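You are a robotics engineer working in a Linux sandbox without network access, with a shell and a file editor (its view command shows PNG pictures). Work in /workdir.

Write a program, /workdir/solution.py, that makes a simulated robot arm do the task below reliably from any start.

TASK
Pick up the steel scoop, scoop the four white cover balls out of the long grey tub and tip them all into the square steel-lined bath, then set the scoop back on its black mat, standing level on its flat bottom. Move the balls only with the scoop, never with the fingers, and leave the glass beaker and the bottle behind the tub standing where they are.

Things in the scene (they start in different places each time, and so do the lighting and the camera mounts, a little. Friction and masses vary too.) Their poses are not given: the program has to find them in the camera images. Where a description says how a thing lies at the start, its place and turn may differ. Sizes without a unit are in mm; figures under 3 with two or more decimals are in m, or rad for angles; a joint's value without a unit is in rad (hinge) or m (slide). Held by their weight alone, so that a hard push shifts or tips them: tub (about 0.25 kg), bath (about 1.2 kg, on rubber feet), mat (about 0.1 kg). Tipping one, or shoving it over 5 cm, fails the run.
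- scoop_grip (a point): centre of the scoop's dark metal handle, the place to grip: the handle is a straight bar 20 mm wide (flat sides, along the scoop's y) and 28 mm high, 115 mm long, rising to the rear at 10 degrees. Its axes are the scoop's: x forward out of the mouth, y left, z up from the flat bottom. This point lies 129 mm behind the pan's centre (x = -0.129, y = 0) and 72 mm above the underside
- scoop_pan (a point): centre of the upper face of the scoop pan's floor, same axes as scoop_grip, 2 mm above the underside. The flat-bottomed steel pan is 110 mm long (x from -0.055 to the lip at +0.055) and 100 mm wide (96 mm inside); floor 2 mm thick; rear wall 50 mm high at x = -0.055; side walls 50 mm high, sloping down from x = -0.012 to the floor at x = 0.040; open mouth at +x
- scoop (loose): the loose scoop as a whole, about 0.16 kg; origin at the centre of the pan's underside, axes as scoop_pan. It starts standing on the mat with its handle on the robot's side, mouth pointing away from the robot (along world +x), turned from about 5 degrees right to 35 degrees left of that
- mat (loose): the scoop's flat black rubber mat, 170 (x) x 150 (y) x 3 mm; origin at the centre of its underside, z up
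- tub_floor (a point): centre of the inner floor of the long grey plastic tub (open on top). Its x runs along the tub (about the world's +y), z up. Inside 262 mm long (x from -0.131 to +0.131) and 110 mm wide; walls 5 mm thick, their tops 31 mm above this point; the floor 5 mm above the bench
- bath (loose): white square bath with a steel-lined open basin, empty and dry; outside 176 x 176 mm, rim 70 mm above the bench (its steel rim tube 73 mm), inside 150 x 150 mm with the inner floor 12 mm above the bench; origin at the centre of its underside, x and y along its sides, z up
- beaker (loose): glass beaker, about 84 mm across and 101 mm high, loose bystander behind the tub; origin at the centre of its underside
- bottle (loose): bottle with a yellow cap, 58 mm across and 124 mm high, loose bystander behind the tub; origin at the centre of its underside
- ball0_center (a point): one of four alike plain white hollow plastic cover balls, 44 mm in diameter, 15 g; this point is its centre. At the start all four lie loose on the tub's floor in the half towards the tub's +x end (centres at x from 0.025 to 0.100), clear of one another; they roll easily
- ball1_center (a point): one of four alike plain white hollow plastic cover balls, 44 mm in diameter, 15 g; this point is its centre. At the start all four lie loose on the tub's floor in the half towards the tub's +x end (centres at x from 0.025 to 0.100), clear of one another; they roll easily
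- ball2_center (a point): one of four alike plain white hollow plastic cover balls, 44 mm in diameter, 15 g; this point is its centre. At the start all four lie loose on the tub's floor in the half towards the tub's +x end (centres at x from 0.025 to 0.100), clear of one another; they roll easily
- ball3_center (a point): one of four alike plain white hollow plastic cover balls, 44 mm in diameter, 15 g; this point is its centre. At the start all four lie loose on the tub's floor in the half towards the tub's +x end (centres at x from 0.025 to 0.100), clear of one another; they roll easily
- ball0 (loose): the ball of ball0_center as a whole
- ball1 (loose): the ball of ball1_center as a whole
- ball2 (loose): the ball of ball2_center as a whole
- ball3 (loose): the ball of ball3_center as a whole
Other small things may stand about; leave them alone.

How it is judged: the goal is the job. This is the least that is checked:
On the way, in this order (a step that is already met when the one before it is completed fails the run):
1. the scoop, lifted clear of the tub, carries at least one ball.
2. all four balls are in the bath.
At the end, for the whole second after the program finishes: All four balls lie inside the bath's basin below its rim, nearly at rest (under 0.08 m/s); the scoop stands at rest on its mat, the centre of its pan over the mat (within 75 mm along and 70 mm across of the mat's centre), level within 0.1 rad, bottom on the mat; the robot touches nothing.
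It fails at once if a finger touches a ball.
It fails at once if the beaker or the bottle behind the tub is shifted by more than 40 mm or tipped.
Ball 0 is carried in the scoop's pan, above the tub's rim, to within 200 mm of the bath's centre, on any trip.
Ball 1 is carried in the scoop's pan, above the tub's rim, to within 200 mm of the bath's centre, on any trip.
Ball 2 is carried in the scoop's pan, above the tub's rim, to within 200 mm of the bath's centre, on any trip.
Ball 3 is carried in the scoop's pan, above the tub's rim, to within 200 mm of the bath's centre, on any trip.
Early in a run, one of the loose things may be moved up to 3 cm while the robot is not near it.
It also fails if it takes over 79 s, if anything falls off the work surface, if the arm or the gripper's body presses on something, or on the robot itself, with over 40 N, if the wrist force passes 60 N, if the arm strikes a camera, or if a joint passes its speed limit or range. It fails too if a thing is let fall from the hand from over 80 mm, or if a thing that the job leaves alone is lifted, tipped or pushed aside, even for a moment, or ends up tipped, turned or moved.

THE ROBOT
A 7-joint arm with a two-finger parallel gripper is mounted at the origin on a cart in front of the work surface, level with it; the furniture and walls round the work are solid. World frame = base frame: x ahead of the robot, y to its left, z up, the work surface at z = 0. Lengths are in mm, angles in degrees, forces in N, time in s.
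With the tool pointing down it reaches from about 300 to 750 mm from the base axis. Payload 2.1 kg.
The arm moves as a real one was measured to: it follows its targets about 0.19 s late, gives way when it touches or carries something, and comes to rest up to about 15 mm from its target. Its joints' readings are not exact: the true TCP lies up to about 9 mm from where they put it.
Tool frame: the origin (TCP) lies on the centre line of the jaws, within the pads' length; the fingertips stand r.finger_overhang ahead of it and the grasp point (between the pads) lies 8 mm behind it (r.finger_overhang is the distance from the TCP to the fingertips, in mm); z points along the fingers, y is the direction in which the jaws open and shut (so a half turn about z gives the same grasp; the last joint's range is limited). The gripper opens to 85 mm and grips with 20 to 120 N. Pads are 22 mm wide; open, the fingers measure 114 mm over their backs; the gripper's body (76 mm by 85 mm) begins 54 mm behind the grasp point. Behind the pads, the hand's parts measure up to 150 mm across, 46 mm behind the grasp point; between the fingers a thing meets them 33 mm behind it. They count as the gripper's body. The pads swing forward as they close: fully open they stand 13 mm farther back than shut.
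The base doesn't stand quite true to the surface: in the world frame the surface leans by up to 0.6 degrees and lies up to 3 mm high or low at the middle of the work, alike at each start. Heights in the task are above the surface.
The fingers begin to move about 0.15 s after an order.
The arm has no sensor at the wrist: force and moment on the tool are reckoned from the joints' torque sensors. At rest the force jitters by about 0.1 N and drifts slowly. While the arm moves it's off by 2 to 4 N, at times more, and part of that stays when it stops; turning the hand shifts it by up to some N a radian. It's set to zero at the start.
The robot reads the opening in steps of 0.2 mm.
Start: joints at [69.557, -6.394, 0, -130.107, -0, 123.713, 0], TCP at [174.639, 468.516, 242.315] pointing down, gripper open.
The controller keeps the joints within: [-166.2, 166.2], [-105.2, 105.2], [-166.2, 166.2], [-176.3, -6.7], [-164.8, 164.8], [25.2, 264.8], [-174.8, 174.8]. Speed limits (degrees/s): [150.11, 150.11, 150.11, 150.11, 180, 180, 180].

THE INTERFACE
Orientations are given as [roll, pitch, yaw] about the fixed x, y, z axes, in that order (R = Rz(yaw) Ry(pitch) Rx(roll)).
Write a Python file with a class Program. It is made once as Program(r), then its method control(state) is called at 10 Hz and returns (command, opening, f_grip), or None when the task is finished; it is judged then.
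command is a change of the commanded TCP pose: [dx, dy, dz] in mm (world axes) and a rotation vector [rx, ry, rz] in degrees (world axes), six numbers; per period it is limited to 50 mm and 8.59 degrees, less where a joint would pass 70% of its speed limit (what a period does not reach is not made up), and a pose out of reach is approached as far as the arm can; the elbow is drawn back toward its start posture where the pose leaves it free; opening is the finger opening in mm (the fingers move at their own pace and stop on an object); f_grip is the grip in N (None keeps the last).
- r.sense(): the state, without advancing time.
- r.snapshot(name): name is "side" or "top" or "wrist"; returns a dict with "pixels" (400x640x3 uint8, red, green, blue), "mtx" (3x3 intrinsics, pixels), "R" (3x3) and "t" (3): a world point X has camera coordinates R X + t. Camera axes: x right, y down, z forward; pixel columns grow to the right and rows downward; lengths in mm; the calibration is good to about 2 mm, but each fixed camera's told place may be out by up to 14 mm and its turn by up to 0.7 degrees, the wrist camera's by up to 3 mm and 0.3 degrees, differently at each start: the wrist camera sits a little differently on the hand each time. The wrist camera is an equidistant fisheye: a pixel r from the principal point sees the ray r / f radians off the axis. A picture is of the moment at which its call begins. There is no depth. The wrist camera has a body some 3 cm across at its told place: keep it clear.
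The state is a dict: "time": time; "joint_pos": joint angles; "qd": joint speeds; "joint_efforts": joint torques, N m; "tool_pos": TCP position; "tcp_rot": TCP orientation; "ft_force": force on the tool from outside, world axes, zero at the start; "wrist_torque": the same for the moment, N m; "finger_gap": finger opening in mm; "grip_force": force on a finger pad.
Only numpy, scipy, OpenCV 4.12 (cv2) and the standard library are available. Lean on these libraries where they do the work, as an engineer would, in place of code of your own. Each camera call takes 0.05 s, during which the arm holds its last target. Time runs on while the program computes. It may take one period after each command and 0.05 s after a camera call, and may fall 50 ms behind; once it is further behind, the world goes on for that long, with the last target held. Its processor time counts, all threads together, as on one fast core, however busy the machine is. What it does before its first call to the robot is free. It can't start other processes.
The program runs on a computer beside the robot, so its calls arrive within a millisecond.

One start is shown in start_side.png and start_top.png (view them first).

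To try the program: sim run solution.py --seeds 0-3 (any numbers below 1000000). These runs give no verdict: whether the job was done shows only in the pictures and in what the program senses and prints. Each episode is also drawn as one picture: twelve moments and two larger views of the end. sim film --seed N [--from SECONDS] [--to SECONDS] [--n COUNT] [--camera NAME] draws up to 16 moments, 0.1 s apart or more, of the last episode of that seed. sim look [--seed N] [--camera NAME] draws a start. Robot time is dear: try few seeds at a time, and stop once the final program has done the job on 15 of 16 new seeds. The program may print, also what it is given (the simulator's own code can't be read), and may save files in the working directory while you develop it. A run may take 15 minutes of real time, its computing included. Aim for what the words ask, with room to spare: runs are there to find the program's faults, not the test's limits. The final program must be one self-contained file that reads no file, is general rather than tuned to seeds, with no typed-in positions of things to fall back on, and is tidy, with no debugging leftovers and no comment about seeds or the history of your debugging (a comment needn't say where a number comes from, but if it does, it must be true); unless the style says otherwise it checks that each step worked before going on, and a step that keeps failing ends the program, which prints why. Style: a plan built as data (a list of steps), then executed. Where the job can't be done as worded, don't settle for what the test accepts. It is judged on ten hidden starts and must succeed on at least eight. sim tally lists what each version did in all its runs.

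```bash
cd /workdir; ls -la; sim --help; nproc; python3 -V
```

View /workdir/start_side.png

View /workdir/start_top.png

```text
total 716
drwxr-xr-x  3 agent agent   4096 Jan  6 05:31 .
drwxr-xr-x 23 root  root    4096 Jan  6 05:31 ..
drwxr-xr-x  2 agent agent   4096 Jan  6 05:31 pics
-rw-r--r--  1 agent agent 417673 Jan  1  1970 start_side.png
-rw-r--r--  1 agent agent 301373 Jan  1  1970 start_top.png
usage: sim [-h] {run,look,film,tally} ...

positional arguments:
  {run,look,film,tally}

options:
  -h, --help            show this help message and exit
4
Python 3.13.15
```

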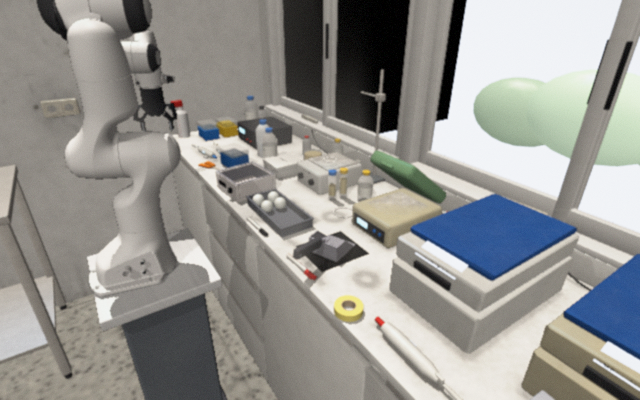

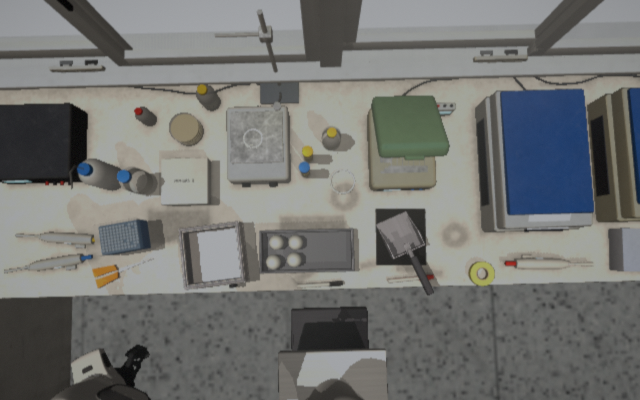

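```bash
cd /workdir; for c in run look film tally; do sim $c --help; done; ls pics; python3 -c "import numpy,scipy,cv2;print(numpy.__version__,scipy.__version__,cv2.__version__)"; pip list 2>/dev/null
mkdir -p d
cat > probe.py <<'E'
import pickle, numpy as np, os, time
class Program:
    def __init__(s,r):
        s.r=r
    def control(s,st):
        r=s.r
        print(st, r.finger_overhang, [a for a in dir(r) if a[0]!='_'])
        d={n:r.snapshot(n) for n in('side','top','wrist')}
        for n in d: print(n,{k:v for k,v in d[n].items() if k!='pixels'})
        d['st']=st
        pickle.dump(d,open('d/start_%d.pkl'%(time.time()*1000),'wb'))
        return None
E
sim run probe.py --seeds 0; ls d pics
```

```text
usage: sim run [-h] [--seeds SEEDS] [--film] program

positional arguments:
  program

options:
  -h, --help     show this help message and exit
  --seeds SEEDS
  --film
usage: sim look [-h] [--seed SEED] [--camera CAMERA]

options:
  -h, --help       show this help message and exit
  --seed SEED
  --camera CAMERA
usage: sim film [-h] [--seed SEED] [--from START] [--to STOP] [--n N]
                [--camera CAMERA]

options:
  -h, --help       show this help message and exit
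  --seed SEED
  --from START
  --to STOP
  --n N
  --camera CAMERA
usage: sim tally [-h] [program]

positional arguments:
  program

options:
  -h, --help  show this help message and exit
2.3.5 1.16.1 4.12.0
seed 0: ran (1.45 s)
  peaks (forces smoothed over 0.04 s; joint_speed as a share of its limit): {'wrist_N': 0.04, 'joint_speed': 0.0}
  printed:
    {'time': 0.0, 'joint_pos': array([ 6.95568109e+01, -6.28227130e+00,  4.89328986e-04, -1.30131197e+02,
            3.28506325e-07,  1.23721991e+02,  4.85203774e-04]), 'qd': array([-0.20458603, -0.06325521, -0.17013734,  0.00256231,  0.09710475,
            0.31586401, -0.01501025]), 'joint_efforts': array([ -0.22066168, -26.99628343,  -0.29466233,  23.1296499 ,
             0.65911944,   2.45951299,   0.08002964]), 'tool_pos': array([174.52953731, 468.22710817, 241.16286919]), 'tcp_rot': array([1.79999946e+02, 1.26934669e-01, 6.95568118e+01]), 'ft_force': array([0., 0., 0.]), 'wrist_torque': array([-0.00224233, -0.00145042, -0.00337282]), 'grip_force': 0.0, 'finger_gap': 85.491} 11.0 ['PlanningError', 'finger_overhang', 'sense', 'snapshot']
    side {'mtx': array([[376.67016221,   0.        , 317.83230595],
           [  0.        , 376.67016221, 197.15316466],
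           [  0.        ,   0.        ,   1.        ]]), 'R': array([[ 0.82847664, -0.55898857, -0.03403284],
           [-0.27321462, -0.35038812, -0.89586938],
           [ 0.48885604,  0.75150512, -0.44301222]]), 't': array([-456.99675943,  215.85735036, 1070.10242945])}
    top {'mtx': array([[461.58846673,   0.        , 325.55468277],
           [  0.        , 461.58846673, 202.98604968],
           [  0.        ,   0.        ,   1.        ]]), 'R': array([[-0.00301198, -0.99999226, -0.00253072],
           [-0.9976206 ,  0.00317913, -0.06886961],
           [ 0.06887712,  0.00231726, -0.99762246]]), 't': array([  30.58508087,  583.06282962, 1352.80004631])}
    wrist {'mtx': array([[309.70691629,   0.        , 318.17897012],
           [  0.        , 309.70691629, 198.26544146],
           [  0.        ,   0.        ,   1.        ]]), 'R': array([[-9.37191687e-01,  3.48814178e-01, -6.40832210e-04],
           [ 3.31870568e-01,  8.92230332e-01,  3.06246568e-01],
           [ 1.07394915e-01,  2.86799064e-01, -9.51952010e-01]]), 't': array([  12.22332825, -515.55486468,  226.54161153])}
1 run
d:
start_1799213492528.pkl

pics:
```

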